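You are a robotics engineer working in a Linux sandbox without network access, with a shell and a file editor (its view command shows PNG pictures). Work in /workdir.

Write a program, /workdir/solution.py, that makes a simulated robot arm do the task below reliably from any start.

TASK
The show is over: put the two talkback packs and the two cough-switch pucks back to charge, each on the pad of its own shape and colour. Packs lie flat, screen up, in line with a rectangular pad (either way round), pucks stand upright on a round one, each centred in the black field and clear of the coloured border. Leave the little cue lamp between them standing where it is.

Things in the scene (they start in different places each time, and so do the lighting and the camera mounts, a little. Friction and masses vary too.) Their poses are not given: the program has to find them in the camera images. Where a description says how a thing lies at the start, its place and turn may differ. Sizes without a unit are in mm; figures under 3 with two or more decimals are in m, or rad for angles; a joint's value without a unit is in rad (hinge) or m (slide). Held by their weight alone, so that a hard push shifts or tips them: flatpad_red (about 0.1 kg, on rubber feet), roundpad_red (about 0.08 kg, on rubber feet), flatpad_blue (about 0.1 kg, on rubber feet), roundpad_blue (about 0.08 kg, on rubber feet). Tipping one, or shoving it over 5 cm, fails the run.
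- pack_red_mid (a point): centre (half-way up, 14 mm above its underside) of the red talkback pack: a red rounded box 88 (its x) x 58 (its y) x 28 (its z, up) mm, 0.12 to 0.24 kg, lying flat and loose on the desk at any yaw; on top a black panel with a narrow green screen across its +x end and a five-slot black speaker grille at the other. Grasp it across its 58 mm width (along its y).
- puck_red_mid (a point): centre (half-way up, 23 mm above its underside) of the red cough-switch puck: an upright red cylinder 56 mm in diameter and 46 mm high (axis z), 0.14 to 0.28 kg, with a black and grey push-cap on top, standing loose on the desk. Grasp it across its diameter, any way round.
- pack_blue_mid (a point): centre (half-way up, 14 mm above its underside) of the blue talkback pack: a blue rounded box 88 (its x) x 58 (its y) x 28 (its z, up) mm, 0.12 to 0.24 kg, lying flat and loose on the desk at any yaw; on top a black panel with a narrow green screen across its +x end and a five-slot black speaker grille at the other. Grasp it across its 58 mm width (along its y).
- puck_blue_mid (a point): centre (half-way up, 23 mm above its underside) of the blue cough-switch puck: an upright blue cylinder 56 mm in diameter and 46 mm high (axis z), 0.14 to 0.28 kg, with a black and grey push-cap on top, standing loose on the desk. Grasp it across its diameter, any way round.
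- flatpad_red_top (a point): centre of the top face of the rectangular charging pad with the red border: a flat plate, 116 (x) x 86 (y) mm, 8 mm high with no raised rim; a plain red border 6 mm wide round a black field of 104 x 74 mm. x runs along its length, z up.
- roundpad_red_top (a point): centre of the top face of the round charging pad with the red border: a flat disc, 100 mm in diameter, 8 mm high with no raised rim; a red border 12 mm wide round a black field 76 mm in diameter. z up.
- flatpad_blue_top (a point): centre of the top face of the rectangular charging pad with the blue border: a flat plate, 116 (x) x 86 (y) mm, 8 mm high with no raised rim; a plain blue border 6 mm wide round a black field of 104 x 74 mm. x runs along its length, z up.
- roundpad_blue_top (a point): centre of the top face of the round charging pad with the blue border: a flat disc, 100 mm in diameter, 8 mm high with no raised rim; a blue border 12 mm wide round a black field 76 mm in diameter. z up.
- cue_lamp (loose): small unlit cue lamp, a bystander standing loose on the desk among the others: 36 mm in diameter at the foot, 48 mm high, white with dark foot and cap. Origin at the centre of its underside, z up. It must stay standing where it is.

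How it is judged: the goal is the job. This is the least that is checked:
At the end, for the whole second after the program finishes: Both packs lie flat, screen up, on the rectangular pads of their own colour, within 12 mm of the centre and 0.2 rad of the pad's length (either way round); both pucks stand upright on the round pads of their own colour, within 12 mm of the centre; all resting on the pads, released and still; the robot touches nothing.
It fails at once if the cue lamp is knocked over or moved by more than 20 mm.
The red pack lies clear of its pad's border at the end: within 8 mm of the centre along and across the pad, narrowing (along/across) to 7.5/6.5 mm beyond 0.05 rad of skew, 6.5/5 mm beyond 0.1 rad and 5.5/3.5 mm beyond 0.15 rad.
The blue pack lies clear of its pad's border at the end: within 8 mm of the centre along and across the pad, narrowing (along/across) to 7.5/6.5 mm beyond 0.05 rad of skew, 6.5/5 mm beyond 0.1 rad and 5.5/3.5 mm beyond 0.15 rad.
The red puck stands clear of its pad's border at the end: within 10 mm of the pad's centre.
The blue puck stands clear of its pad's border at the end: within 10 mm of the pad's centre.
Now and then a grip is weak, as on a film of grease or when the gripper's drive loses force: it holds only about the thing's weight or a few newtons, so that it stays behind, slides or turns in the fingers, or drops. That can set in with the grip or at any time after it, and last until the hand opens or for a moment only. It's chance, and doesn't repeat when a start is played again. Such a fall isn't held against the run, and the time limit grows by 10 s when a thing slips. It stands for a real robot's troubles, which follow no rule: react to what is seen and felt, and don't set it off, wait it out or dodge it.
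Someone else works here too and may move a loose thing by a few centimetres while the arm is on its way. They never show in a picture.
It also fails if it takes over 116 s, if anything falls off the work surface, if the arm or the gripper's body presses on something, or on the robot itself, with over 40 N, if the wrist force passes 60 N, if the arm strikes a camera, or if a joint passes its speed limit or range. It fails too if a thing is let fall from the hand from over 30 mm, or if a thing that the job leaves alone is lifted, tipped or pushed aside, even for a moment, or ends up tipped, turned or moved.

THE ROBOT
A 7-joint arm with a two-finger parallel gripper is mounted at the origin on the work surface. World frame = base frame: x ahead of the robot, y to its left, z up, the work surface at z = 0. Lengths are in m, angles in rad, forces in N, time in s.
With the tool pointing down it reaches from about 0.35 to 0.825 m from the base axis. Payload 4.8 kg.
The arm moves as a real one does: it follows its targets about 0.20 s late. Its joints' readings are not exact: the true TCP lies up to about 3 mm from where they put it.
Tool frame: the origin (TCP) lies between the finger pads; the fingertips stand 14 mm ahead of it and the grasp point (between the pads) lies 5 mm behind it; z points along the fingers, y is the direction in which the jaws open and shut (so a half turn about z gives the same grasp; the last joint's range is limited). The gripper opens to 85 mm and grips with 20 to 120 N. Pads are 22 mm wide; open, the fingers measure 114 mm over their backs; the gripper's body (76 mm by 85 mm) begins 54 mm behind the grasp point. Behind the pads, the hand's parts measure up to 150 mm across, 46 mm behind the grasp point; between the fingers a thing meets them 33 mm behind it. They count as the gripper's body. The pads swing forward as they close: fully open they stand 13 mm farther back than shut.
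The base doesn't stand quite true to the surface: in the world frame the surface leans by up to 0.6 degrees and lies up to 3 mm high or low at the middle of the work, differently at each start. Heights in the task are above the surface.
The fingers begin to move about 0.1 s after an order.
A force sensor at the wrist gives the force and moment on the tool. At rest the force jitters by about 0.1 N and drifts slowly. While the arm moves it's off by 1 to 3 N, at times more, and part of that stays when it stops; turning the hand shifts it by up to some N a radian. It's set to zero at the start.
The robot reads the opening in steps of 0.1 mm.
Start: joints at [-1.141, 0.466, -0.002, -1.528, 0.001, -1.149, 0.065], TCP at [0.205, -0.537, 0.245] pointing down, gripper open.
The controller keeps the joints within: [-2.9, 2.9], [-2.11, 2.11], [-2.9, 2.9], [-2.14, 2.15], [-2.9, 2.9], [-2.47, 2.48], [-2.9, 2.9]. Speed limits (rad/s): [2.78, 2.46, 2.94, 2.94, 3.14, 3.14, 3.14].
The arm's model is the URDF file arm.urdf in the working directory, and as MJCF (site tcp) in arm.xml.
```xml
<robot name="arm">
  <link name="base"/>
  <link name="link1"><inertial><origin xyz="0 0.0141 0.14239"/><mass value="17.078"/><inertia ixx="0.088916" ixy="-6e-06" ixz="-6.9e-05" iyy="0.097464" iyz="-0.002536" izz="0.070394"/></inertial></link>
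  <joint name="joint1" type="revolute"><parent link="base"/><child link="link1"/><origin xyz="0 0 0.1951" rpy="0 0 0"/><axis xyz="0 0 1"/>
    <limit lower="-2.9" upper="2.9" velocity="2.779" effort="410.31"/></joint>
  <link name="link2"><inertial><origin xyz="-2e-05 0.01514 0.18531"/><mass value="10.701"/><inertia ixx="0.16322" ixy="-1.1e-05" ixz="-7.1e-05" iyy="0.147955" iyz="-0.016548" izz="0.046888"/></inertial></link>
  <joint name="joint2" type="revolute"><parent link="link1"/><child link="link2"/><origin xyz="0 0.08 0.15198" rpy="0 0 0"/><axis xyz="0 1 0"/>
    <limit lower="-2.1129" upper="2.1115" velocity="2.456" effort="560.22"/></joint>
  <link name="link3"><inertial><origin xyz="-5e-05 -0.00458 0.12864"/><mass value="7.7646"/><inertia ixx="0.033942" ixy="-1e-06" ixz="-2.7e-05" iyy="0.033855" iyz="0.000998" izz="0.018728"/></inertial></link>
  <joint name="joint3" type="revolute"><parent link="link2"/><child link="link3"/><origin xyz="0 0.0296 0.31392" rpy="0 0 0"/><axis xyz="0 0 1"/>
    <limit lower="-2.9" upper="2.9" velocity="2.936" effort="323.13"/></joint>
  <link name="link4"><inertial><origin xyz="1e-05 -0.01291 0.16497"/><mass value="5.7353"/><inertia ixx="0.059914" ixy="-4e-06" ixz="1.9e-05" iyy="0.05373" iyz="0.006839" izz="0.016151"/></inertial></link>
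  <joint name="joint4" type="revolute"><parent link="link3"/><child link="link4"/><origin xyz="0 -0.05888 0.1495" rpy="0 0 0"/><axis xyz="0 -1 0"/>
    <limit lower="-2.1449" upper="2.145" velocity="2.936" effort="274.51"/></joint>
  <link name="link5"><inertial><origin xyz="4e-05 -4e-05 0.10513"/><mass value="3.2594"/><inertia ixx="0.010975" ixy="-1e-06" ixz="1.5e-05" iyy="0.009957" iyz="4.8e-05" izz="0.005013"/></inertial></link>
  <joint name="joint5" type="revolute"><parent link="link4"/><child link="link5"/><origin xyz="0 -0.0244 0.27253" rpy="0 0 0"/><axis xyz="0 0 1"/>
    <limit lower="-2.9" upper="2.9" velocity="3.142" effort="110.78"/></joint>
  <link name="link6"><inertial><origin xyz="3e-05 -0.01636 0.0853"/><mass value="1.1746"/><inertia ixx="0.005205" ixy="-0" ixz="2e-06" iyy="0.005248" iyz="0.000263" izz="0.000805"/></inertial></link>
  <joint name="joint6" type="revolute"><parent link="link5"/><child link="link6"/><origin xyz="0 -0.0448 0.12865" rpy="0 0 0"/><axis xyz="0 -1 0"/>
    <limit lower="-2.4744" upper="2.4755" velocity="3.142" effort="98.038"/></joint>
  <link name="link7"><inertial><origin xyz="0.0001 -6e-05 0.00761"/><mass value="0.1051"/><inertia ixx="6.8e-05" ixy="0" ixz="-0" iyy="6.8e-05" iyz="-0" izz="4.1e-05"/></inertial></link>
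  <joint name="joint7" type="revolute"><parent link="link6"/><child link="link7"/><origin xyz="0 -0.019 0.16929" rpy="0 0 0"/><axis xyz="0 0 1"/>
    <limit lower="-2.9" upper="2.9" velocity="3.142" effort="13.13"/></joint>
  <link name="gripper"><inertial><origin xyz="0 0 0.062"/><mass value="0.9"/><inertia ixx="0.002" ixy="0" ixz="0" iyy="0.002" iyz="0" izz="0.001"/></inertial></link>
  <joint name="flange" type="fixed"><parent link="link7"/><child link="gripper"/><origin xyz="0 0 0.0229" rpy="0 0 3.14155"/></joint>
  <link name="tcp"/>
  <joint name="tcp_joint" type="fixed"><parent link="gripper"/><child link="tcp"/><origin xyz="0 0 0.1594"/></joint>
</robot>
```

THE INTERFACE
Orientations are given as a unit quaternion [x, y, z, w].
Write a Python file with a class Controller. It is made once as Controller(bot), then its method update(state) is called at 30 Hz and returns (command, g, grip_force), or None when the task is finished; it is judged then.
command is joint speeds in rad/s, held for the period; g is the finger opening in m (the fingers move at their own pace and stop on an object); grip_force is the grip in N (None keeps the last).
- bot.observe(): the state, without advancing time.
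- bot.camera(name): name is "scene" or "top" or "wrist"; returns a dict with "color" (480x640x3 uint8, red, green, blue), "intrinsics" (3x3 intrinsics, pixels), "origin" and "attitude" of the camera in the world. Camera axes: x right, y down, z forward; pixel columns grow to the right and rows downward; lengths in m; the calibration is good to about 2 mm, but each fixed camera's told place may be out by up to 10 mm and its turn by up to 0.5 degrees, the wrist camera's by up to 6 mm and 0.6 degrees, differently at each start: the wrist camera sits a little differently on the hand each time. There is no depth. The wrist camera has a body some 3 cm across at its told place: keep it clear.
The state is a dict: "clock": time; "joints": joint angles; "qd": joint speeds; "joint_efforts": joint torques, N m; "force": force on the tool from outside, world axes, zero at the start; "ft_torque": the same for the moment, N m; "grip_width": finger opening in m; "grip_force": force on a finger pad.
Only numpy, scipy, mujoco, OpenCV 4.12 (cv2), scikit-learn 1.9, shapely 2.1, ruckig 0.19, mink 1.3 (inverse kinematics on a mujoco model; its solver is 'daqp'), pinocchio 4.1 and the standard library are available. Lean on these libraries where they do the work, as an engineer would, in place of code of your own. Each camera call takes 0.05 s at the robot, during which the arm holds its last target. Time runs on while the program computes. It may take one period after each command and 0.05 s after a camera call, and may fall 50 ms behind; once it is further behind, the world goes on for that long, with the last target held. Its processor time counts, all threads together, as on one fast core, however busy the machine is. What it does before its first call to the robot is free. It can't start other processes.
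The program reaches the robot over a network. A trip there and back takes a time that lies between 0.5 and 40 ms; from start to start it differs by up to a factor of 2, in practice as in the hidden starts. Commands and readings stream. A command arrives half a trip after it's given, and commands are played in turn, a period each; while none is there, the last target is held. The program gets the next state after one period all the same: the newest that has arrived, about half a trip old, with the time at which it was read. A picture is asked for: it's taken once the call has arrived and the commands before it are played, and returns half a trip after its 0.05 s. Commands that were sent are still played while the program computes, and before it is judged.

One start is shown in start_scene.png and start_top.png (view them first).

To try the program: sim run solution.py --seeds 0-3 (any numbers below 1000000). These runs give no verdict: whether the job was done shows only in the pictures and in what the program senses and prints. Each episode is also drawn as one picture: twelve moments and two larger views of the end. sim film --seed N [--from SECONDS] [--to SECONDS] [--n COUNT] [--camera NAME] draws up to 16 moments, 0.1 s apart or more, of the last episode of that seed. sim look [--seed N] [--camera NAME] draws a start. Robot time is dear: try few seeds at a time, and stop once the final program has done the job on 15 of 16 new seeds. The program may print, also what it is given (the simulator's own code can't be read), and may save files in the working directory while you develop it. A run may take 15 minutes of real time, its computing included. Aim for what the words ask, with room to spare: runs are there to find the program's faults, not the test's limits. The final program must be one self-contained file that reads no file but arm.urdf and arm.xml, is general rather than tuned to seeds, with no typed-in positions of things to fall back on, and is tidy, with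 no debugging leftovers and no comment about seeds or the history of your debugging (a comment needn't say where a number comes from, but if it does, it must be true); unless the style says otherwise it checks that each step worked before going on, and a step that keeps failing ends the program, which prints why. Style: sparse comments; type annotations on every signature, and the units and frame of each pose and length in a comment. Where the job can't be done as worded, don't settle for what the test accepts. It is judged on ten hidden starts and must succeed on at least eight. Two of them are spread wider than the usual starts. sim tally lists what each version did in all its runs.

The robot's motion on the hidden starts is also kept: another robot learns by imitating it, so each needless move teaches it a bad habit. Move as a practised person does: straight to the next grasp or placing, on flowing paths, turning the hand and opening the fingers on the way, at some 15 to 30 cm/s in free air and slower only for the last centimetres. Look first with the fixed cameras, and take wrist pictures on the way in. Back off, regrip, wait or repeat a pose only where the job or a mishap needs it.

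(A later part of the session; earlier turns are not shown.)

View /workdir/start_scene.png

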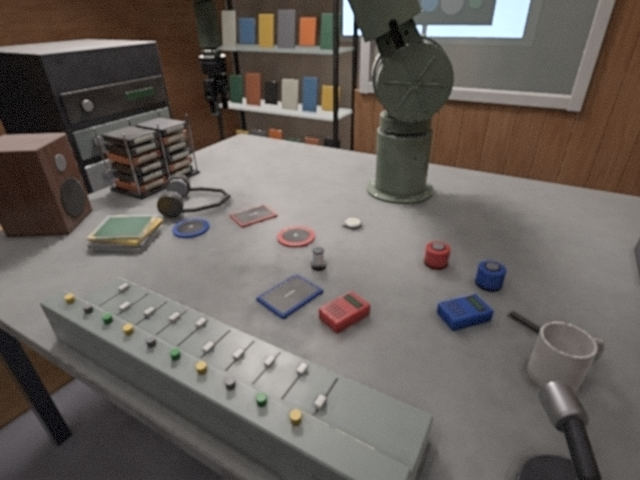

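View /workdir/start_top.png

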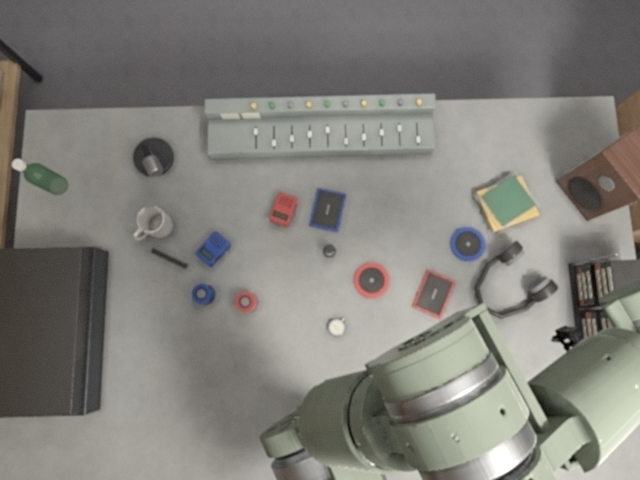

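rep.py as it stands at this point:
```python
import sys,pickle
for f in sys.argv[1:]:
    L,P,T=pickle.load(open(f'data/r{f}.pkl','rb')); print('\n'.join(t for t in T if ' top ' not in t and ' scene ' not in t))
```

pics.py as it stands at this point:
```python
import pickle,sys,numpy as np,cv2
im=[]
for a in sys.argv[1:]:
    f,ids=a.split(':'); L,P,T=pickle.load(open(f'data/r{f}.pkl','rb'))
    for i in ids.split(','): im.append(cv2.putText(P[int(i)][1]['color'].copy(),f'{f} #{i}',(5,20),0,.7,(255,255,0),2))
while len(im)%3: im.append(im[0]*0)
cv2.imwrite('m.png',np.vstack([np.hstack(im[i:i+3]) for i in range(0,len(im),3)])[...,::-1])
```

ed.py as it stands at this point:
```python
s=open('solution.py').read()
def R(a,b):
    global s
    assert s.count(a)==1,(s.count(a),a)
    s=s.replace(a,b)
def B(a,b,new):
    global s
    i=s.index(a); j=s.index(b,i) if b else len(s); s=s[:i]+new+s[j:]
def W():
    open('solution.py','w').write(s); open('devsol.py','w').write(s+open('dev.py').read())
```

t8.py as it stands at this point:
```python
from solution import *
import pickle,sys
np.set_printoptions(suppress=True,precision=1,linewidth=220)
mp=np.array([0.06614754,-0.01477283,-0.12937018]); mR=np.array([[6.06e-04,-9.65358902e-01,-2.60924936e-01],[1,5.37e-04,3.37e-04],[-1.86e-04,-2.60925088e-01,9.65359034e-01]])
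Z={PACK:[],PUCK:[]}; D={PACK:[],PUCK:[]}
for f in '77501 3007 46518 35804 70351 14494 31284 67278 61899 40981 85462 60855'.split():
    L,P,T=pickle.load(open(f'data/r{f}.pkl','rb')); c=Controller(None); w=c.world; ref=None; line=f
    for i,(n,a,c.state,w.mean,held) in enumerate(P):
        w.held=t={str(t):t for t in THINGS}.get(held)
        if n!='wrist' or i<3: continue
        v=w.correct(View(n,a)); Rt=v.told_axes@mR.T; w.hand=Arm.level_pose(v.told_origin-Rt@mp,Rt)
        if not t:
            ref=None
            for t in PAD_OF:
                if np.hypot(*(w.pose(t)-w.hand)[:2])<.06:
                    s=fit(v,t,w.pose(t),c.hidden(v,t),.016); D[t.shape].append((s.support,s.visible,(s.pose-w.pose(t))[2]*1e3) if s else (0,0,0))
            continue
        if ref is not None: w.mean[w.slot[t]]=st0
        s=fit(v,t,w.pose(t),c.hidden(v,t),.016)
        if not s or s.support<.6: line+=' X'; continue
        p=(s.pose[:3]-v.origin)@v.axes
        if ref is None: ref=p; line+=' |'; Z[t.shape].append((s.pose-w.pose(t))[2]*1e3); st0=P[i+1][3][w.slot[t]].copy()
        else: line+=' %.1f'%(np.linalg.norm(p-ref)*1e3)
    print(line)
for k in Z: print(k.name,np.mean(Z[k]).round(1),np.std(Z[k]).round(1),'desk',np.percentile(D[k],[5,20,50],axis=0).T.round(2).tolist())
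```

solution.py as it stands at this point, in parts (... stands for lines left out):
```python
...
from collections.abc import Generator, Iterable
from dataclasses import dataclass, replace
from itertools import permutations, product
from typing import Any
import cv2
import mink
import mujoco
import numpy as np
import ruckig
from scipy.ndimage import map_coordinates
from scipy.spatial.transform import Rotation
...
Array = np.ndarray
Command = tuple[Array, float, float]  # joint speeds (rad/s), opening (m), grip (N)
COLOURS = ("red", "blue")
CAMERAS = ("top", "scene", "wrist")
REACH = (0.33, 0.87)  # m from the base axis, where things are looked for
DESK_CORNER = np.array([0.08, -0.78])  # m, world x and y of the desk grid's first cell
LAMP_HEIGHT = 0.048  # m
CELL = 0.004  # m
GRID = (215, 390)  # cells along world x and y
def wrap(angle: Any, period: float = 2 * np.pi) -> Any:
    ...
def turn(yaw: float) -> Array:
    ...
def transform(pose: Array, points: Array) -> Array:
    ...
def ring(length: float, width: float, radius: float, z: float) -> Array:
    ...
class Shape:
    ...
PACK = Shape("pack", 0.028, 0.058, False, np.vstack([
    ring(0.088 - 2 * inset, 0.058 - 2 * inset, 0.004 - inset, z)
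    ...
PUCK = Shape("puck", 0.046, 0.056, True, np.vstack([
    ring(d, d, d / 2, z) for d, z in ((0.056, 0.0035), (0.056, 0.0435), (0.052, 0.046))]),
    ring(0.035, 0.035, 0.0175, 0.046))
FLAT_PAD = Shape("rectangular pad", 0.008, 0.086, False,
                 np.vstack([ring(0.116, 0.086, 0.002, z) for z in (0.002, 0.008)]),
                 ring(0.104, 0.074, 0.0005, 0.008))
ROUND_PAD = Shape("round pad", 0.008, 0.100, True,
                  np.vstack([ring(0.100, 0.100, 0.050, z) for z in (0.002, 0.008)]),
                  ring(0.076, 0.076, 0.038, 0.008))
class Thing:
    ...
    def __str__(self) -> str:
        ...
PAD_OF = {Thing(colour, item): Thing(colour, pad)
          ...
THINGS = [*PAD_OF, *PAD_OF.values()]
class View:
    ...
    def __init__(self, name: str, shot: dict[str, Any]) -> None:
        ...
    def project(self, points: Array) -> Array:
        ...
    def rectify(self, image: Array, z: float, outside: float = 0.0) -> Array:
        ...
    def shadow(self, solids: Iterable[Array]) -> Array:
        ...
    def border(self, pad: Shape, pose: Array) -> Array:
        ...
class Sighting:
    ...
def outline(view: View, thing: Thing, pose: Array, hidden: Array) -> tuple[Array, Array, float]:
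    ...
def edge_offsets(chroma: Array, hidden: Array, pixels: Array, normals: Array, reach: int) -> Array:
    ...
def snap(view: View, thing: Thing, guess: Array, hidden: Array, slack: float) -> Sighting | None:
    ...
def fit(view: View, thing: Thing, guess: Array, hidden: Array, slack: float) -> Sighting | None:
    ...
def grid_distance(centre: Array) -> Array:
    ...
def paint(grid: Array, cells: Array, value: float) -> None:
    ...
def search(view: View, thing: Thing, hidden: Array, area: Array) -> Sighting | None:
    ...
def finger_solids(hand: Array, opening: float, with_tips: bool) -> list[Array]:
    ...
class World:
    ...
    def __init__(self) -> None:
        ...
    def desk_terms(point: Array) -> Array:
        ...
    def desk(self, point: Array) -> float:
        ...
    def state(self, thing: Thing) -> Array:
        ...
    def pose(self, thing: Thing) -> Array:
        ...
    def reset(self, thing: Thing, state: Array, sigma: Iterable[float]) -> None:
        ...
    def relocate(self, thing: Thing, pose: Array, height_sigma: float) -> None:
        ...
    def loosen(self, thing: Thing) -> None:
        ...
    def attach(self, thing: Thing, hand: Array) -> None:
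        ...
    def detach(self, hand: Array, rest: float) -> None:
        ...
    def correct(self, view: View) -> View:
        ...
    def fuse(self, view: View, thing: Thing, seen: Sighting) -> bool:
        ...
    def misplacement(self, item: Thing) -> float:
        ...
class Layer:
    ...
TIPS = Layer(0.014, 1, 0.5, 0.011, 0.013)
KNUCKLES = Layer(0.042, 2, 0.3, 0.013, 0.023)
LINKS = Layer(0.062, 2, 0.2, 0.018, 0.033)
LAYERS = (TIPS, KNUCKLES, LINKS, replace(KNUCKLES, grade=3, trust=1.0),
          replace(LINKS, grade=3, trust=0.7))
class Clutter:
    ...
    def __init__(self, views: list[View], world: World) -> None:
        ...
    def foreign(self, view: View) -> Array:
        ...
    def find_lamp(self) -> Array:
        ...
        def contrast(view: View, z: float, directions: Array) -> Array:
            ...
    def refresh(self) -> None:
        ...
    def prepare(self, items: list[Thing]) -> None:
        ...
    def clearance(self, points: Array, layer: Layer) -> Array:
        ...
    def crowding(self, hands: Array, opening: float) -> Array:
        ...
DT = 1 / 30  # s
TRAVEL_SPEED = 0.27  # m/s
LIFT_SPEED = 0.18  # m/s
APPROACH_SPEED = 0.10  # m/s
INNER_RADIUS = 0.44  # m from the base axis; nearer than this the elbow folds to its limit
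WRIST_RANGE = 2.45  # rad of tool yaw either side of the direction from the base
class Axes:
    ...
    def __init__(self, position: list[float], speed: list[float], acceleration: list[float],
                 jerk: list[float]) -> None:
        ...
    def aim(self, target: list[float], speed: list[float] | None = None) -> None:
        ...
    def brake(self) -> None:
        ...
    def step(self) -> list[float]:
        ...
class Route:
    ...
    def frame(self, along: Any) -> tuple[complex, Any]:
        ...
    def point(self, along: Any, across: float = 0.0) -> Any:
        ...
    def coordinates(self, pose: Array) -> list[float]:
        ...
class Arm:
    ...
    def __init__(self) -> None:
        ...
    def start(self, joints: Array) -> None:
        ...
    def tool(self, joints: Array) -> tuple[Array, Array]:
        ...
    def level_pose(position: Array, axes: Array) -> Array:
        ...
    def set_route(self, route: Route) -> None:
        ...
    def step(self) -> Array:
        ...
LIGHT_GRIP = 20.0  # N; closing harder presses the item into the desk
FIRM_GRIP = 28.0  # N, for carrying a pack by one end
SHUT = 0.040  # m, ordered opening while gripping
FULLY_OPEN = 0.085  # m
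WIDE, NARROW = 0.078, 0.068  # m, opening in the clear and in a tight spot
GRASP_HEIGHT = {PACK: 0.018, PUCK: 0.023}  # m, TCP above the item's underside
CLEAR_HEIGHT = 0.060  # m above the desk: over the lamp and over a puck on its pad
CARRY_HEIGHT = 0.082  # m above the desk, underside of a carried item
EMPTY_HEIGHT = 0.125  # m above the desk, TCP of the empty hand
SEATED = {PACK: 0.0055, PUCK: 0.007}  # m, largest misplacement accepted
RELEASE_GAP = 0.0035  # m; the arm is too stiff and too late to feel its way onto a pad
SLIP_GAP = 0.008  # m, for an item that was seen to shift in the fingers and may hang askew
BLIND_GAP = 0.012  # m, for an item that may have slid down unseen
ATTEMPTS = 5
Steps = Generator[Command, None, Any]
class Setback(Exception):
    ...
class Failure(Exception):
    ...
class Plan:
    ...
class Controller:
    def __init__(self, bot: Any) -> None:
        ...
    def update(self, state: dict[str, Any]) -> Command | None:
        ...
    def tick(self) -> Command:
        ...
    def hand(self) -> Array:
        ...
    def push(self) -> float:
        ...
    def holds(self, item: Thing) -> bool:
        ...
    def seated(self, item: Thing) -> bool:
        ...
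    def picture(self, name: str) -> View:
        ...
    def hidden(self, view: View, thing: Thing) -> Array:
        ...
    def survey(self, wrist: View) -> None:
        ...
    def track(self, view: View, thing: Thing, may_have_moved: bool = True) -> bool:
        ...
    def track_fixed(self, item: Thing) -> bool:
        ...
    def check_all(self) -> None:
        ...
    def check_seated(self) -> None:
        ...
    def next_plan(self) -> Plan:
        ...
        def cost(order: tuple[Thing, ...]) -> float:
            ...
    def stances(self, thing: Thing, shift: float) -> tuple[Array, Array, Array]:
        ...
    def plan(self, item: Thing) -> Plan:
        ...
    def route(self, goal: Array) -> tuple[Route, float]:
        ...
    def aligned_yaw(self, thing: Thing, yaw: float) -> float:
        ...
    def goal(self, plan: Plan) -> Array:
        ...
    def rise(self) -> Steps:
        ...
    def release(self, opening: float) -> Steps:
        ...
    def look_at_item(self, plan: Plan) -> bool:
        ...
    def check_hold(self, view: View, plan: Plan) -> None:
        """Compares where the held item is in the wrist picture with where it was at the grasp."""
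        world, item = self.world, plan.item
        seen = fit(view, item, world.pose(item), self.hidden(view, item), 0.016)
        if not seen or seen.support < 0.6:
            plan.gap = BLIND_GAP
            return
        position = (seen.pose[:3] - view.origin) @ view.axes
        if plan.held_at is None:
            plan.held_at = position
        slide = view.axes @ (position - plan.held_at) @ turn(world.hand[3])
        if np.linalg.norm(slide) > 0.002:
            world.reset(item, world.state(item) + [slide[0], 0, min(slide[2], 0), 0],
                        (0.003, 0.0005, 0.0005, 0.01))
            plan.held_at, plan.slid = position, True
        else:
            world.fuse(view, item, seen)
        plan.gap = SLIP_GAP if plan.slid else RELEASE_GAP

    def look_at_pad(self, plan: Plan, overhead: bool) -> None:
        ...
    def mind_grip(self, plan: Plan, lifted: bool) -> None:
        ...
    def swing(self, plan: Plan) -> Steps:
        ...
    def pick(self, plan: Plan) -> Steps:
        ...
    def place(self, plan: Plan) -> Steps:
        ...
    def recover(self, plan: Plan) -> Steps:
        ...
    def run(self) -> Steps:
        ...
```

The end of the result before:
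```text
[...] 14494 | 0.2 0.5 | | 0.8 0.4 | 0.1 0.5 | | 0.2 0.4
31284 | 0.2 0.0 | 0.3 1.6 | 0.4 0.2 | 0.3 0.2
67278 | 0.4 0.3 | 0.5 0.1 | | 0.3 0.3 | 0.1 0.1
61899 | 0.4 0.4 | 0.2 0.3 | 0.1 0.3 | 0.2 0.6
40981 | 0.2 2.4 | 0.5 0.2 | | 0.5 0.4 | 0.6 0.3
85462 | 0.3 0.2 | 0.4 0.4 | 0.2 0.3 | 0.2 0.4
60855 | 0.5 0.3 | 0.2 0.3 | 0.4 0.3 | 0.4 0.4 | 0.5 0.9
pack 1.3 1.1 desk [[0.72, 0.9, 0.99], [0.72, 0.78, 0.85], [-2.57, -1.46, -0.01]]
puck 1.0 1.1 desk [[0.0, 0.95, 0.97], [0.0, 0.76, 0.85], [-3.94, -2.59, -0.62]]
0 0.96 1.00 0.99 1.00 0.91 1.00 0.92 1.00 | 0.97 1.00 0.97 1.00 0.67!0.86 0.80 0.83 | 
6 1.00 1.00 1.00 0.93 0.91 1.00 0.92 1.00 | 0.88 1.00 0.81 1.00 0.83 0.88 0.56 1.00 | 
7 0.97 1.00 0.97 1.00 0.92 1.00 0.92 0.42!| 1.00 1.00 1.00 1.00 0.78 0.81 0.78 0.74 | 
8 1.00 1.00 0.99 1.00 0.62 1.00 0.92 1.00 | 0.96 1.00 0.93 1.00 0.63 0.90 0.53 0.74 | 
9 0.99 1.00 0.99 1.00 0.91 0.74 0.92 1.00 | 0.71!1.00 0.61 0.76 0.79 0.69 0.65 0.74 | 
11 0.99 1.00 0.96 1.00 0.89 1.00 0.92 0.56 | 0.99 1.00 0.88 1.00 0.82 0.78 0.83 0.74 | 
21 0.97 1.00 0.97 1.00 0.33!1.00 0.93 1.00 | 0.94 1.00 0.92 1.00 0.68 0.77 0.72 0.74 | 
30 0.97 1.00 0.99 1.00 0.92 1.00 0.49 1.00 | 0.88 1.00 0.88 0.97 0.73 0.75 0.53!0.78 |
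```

```bash
cd /workdir; sed -i "s/else: line+=' %.1f'%(np.linalg.norm(p-ref)\*1e3)/elif np.linalg.norm(p-ref)>.002: line+=str((i,round(s.support,2),round(s.visible,2),v.axes@(p-ref)@turn(w.hand[3])*1e3))/" t8.py; python t8.py | grep array; python rep.py 3007 | tail -18; python pics.py 3007:-5,-4,-3
```

View /workdir/m.png

```text
77501 |(7, np.float64(0.87), 0.26, array([-6.3, -3.4, -9.3])) | | |
3007 | | | |(24, np.float64(0.93), 0.3, array([-0.1, -0.3, -6. ]))(25, np.float64(0.95), 0.28, array([-0.2, -0.3, -6.1]))
40981 |(7, np.float64(1.0), 0.22, array([-1.3, -0.6, -1.9])) | | | |
19.51 let go red puck err [-0.  -0.2  3.3] push -0.1 gap 0.0035 inhand [ -2.9  -0.3 -22.9  -0. ]
19.68    released z [1.2 0.8 0.7] peak 1.9
plan blue pack -0.65 -0.45 0.0 0.078 0.078
  20.41 #20 wrist red round pad v0.65 s0.98 [-0.7  0.3 -1.7  0. ] 
  20.41 #20 wrist red puck v0.68 s0.97 [ 1.3 -3.4 -2.7  0. ] 
20.41    seated red puck 3.8
  21.90 #21 wrist blue pack v0.44 s0.98 [  1.3  -2.   -3.9 -13.5] 
  22.66 #22 wrist blue pack v1.00 s0.94 [-0.9 -0.6 -3.   2.5] 
  23.78 #23 wrist blue pack* v0.34 s1.00 [ 0.1 -0.5 -0.7  0.4] 
  25.71 #24 wrist red round pad v0.28 s0.93 [-3.9 -6.1 -7.2  0. ] 
  25.71 #24 wrist blue rectangular pad v0.67 s1.00 [ 0.  -1.2 -0.4  0.8] 
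  26.03 #25 wrist blue pack* v0.33 s0.98 [-0.7  0.1 -0.2  7.7] 
  26.03 #25 wrist blue rectangular pad v0.38 s1.00 [-0.1 -0.3 -0.9 -0.2] 
26.76 let go blue pack err [3.2 1.4 3. ] push -0.5 gap 0.008 inhand [  -0.3   -0.1  -23.7 3143.7]
26.93    released z [1.7 1.4 1.1] peak 1.2
  27.99 #26 wrist blue rectangular pad v0.81 s0.95 [-0.3 -0.1 -0.6  1.1] 
  27.99 #26 wrist blue pack v0.90 s0.99 [-1.9 -0.9 -2.9  5. ] 
27.99    seated blue pack 1.4
```

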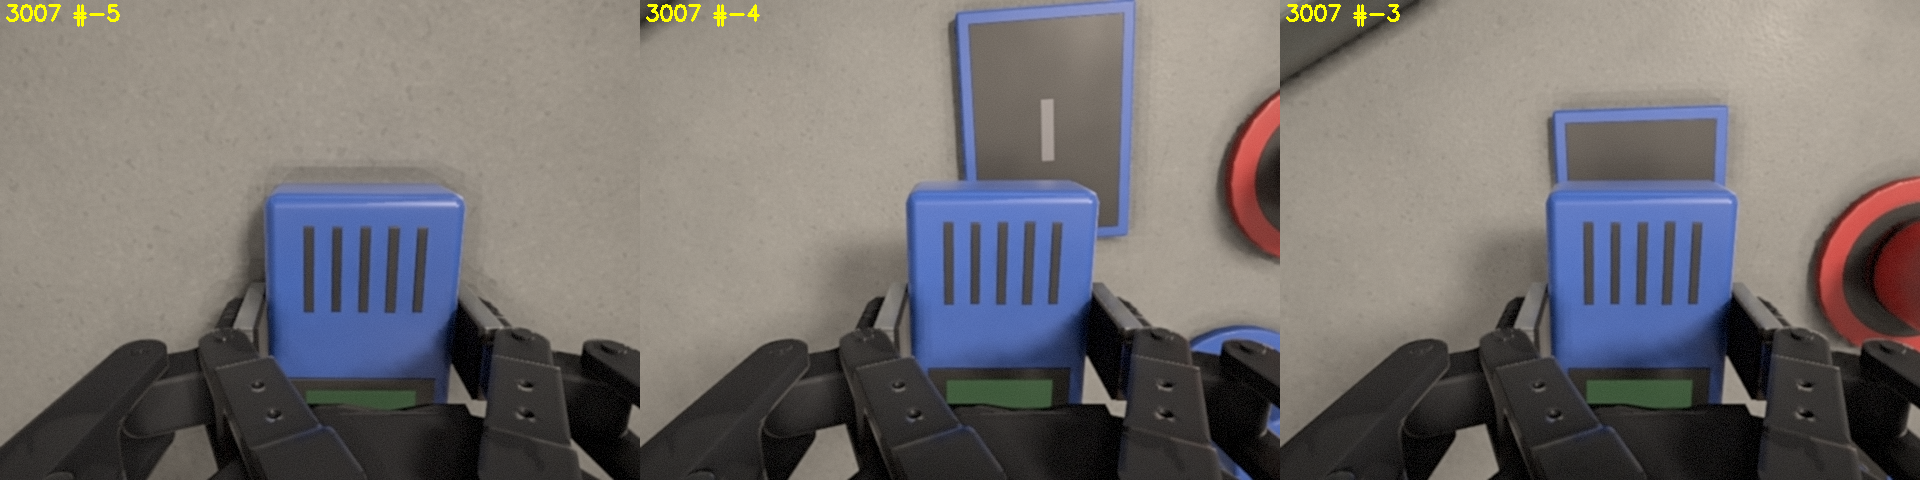

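```bash
cd /workdir; python - <<'E'
from ed import *
R("        if np.linalg.norm(slide) > 0.002:\n","""        if abs(slide[1]) > 0.002:  # the jaws rule this out, so the fit is wrong
            plan.gap = BLIND_GAP
            return
        if np.linalg.norm(slide) > 0.002:
""")
W()
E
sim run solution.py --seeds 101 | grep -v 'printed\|drawn'; sim run solution.py --seeds 200-207 > f1.txt; sim run solution.py --seeds 208-215 > f2.txt; cat f1.txt f2.txt | grep -v 'printed\|drawn' | sed 's/(forces smoothed.*limit)//'; python - <<'E'
import re,cv2,numpy as np
F=re.findall(r'picture: (\S+)',open('f1.txt').read()+open('f2.txt').read())
im=[cv2.putText(cv2.resize(cv2.imread(f)[520:640,945:1175],(480,250),interpolation=2),f[-7:-4],(3,20),0,.7,(0,255,255),2) for f in F]
while len(im)%4: im.append(im[0]*0)
cv2.imwrite('m.png',np.vstack([np.hstack(im[i:i+4]) for i in range(0,len(im),4)]))
E
```

View /workdir/m.png

```text
seed 101: ran (31.22 s, 0.2 s of it while the program computed)
  peaks (forces smoothed over 0.04 s; joint_speed as a share of its limit): {'wrist_N': 36.46, 'joint_speed': 0.38}
    The red puck is on its pad, within 2.3 mm
    The red pack is on its pad, within 2.2 mm
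    The blue puck is on its pad, within 1.9 mm
    The blue pack is on its pad, within 0.6 mm
    All four are on their pads
1 run
seed 200: ran (29.17 s, 0.05 s of it while the program computed)
  peaks : {'wrist_N': 16.22, 'joint_speed': 0.22}
    The blue pack is on its pad, within 4.1 mm
    The red pack is on its pad, within 0.5 mm
    The red puck is on its pad, within 2.4 mm
    The blue puck is on its pad, within 0.6 mm
    All four are on their pads
seed 201: ran (34.16 s, 0.11 s of it while the program computed)
  peaks : {'wrist_N': 18.09, 'joint_speed': 0.25}
    The blue puck is on its pad, within 1.4 mm
    The blue pack is on its pad, within 1.1 mm
    The red puck is on its pad, within 1.6 mm
    The red pack is on its pad, within 0.5 mm
    All four are on their pads
seed 202: ran (31.87 s, 0.06 s of it while the program computed)
  peaks : {'wrist_N': 22.91, 'joint_speed': 0.29}
    The red pack is on its pad, within 0.8 mm
    The blue pack is on its pad, within 0.8 mm
    The red puck is on its pad, within 0.5 mm
    The blue puck is on its pad, within 2.1 mm
    All four are on their pads
seed 203: ran (31.8 s, 0.08 s of it while the program computed)
  peaks : {'wrist_N': 48.14, 'joint_speed': 0.48}; upsets: ['pack_red was moved 23 mm at 3.4 s']
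    The blue pack is on its pad, within 0.6 mm
    The blue puck is on its pad, within 1.2 mm
    The red pack is on its pad, within 1.2 mm
    The red puck is on its pad, within 0.3 mm
    All four are on their pads
seed 204: ran (32.95 s, 0.16 s of it while the program computed)
  peaks : {'wrist_N': 20.74, 'joint_speed': 0.3}
    Setback: the blue pack is not where it was
    The blue pack is on its pad, within 1.0 mm
    The blue puck is on its pad, within 0.7 mm
    The red pack is on its pad, within 0.5 mm
    The red puck is on its pad, within 2.7 mm
    All four are on their pads
seed 205: ran (30.13 s, 0.06 s of it while the program computed)
  peaks : {'wrist_N': 16.93, 'joint_speed': 0.47}; upsets: ['pack_red was moved 21 mm at 9.8 s']
    The blue pack is on its pad, within 1.0 mm
    The blue puck is on its pad, within 1.3 mm
    The red puck is on its pad, within 1.2 mm
    The red pack is on its pad, within 0.6 mm
    All four are on their pads
seed 206: ran (34.19 s, 0.08 s of it while the program computed)
  peaks : {'wrist_N': 15.81, 'joint_speed': 0.36}; upsets: ['pack_red was moved 22 mm at 13.7 s']
    The blue pack is on its pad, within 1.9 mm
    The red puck is on its pad, within 1.1 mm
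    The red pack is on its pad, within 2.1 mm
    The blue puck is on its pad, within 1.6 mm
    All four are on their pads
seed 207: ran (31.24 s, 0.07 s of it while the program computed)
  peaks : {'wrist_N': 17.33, 'joint_speed': 0.39}; upsets: ['pack_red was moved 16 mm at 3.1 s']
    The blue pack is on its pad, within 1.5 mm
    The red puck is on its pad, within 2.3 mm
    The red pack is on its pad, within 1.1 mm
    The blue puck is on its pad, within 0.9 mm
    All four are on their pads
8 run
seed 208: ran (30.74 s, 0.07 s of it while the program computed)
  peaks : {'wrist_N': 13.91, 'joint_speed': 0.37}
    The blue puck is on its pad, within 0.6 mm
    The red pack is on its pad, within 1.0 mm
    The blue pack is on its pad, within 0.7 mm
    The red puck is on its pad, within 1.9 mm
    All four are on their pads
seed 209: ran (34.81 s, 0.09 s of it while the program computed)
  peaks : {'wrist_N': 20.81, 'joint_speed': 0.29}
    The red pack is on its pad, within 0.7 mm
    The blue puck is on its pad, within 0.6 mm
    Setback: the blue pack slipped out of the fingers
    The blue pack is on its pad, within 1.1 mm
    The red puck is on its pad, within 0.8 mm
    All four are on their pads
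seed 210: ran (32.77 s, 0.08 s of it while the program computed)
  peaks : {'wrist_N': 20.67, 'joint_speed': 0.25}; upsets: ['pack_red was moved 23 mm at 5.6 s']
    The blue puck is on its pad, within 1.9 mm
    The red puck is on its pad, within 2.1 mm
    The blue pack is on its pad, within 0.8 mm
    The red pack is on its pad, within 0.7 mm
    All four are on their pads
seed 211: ran (32.14 s, 0.06 s of it while the program computed)
  peaks : {'wrist_N': 18.52, 'joint_speed': 0.27}; upsets: ['pack_red was moved 22 mm at 2.3 s']
    The red pack is on its pad, within 0.9 mm
    The blue pack is on its pad, within 0.8 mm
    The red puck is on its pad, within 2.9 mm
    The blue puck is on its pad, within 3.1 mm
    All four are on their pads
seed 212: ran (29.3 s)
  peaks : {'wrist_N': 18.62, 'joint_speed': 0.37}
    The red puck is on its pad, within 1.6 mm
    The blue puck is on its pad, within 0.6 mm
    The blue pack is on its pad, within 1.2 mm
    The red pack is on its pad, within 0.2 mm
    All four are on their pads
seed 213: ran (30.62 s, 0.05 s of it while the program computed)
  peaks : {'wrist_N': 19.74, 'joint_speed': 0.34}
    The red puck is on its pad, within 1.2 mm
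    The blue pack is on its pad, within 0.7 mm
    The red pack is on its pad, within 0.6 mm
    The blue puck is on its pad, within 1.8 mm
    All four are on their pads
seed 214: ran (32.16 s, 0.06 s of it while the program computed)
  peaks : {'wrist_N': 25.9, 'joint_speed': 0.36}; upsets: ['pack_red was moved 24 mm at 2.3 s']
    The blue puck is on its pad, within 1.8 mm
    The red pack is on its pad, within 1.2 mm
    The blue pack is on its pad, within 1.6 mm
    The red puck is on its pad, within 2.0 mm
    All four are on their pads
seed 215: ran (31.38 s, 0.12 s of it while the program computed)
  peaks : {'wrist_N': 19.97, 'joint_speed': 0.33}; upsets: ['pack_red was moved 25 mm at 2.3 s']
    The blue puck is on its pad, within 0.3 mm
    The red pack is on its pad, within 1.1 mm
    The red puck is on its pad, within 0.9 mm
    The blue pack is on its pad, within 0.4 mm
    All four are on their pads
8 run
```

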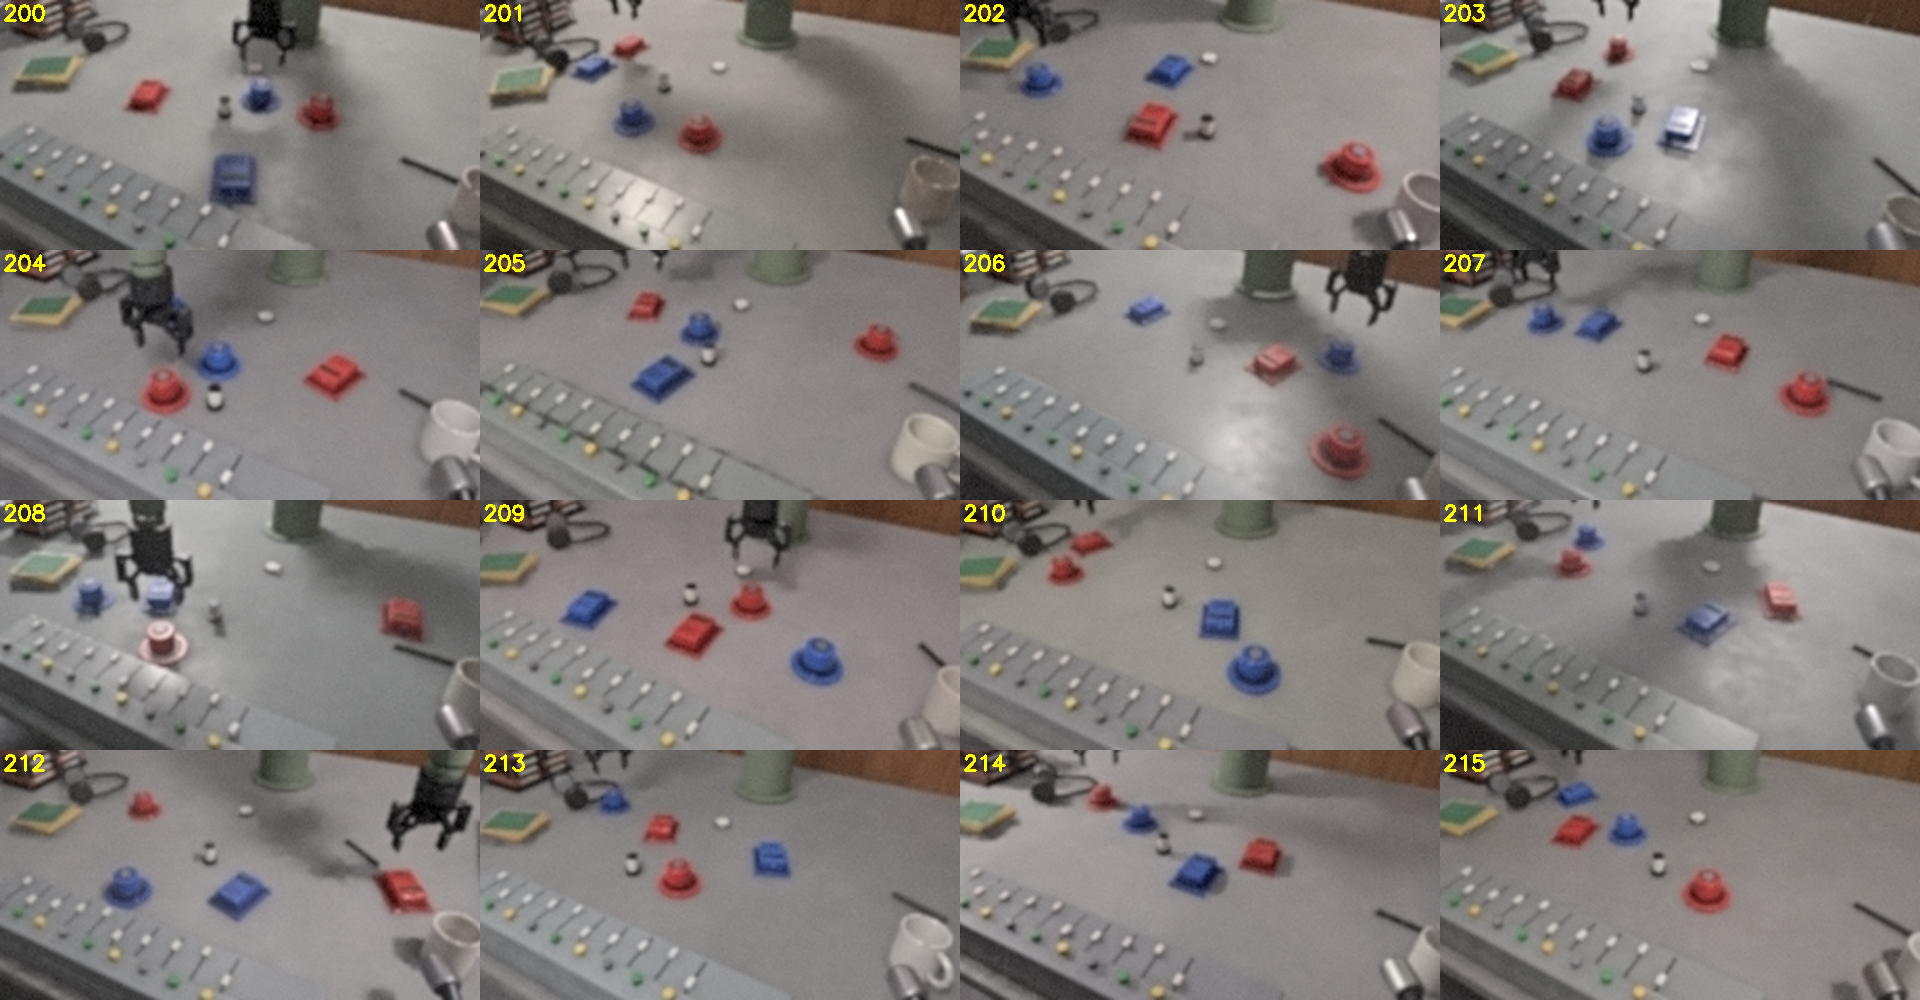

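```bash
cd /workdir; cp $(sim film --seed 204 --from 1.5 --to 5.5 --n 12 --camera wrist | grep -o '/workdir\S*') m.png; sim tally | cut -c1-220 | tail -40; grep -n -i "seed\|pickle\|open(" solution.py
```

View /workdir/m.png

```text
versions 1-1: 31 runs
version 2, probe2.py: 1 runs, on seeds 0; peak wrist force 60 N, highest fall 0 mm, largest shift of a thing to be left alone 0 mm
version 3, probe2.py: 1 runs, on seeds 0; peak wrist force 32 N, highest fall 0 mm, largest shift of a thing to be left alone 0 mm
version 4, devsol.py: 2 runs, on seeds 0-1; peak wrist force 89 N, highest fall 0 mm, largest shift of a thing to be left alone 0 mm
version 5, devsol.py: 2 runs, on seeds 0-1; peak wrist force 23 N, highest fall 6 mm, largest shift of a thing to be left alone 0 mm
version 6, devsol.py: 6 runs, on seeds 1-6; peak wrist force 72 N, highest fall 32 mm, largest shift of a thing to be left alone 0 mm
version 7, devsol.py: 7 runs, on seeds 2,4,7-11; peak wrist force 60 N, highest fall 1 mm, largest shift of a thing to be left alone 0 mm
version 8, devsol.py: 2 runs, on seeds 1,8; peak wrist force 62 N, highest fall 1 mm, largest shift of a thing to be left alone 0 mm
version 9, devsol.py: 8 runs, on seeds 1,8,20-25; peak wrist force 35 N, highest fall 2 mm, largest shift of a thing to be left alone 0 mm
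version 10, dropsol.py: 2 runs, on seeds 26-27; peak wrist force 54 N, highest fall 72 mm, largest shift of a thing to be left alone 1 mm
version 11, solution.py: 8 runs, on seeds 100-107; peak wrist force 41 N, highest fall 7 mm, largest shift of a thing to be left alone 0 mm
version 12, devsol.py: 2 runs, on seeds 102,106; peak wrist force 40 N, highest fall 9 mm, largest shift of a thing to be left alone 0 mm
version 13, solution.py as it stands: 17 runs, on seeds 101,200-215; peak wrist force 48 N, highest fall 4 mm, largest shift of a thing to be left alone 0 mm
```

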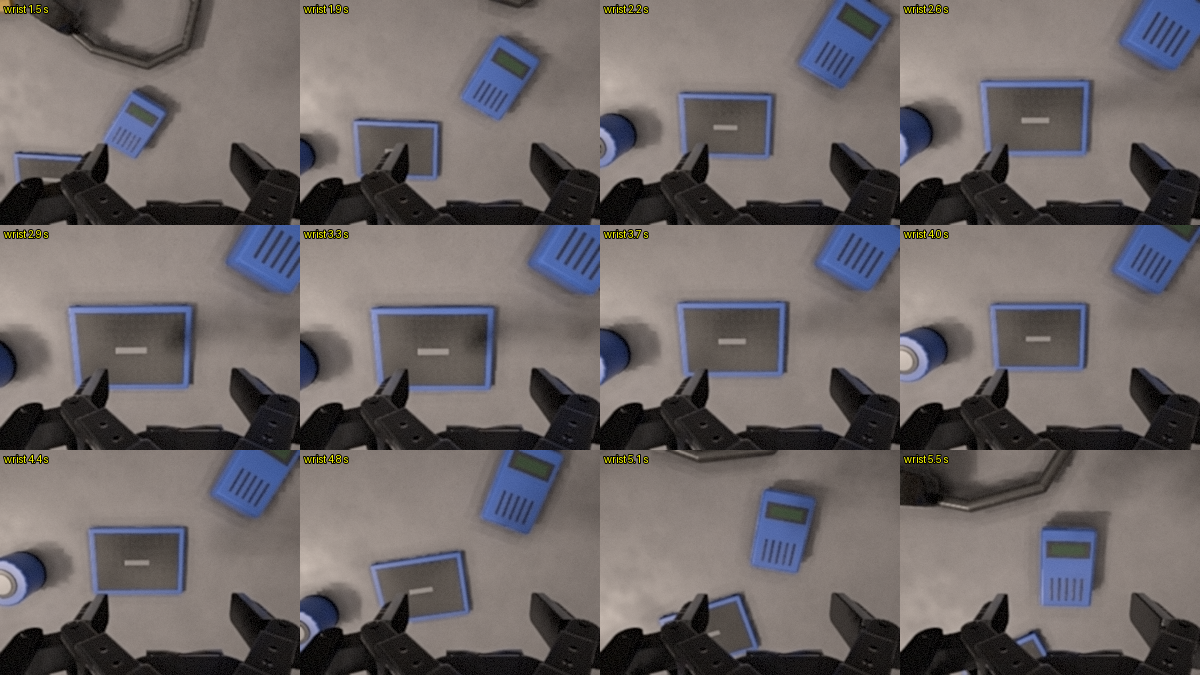

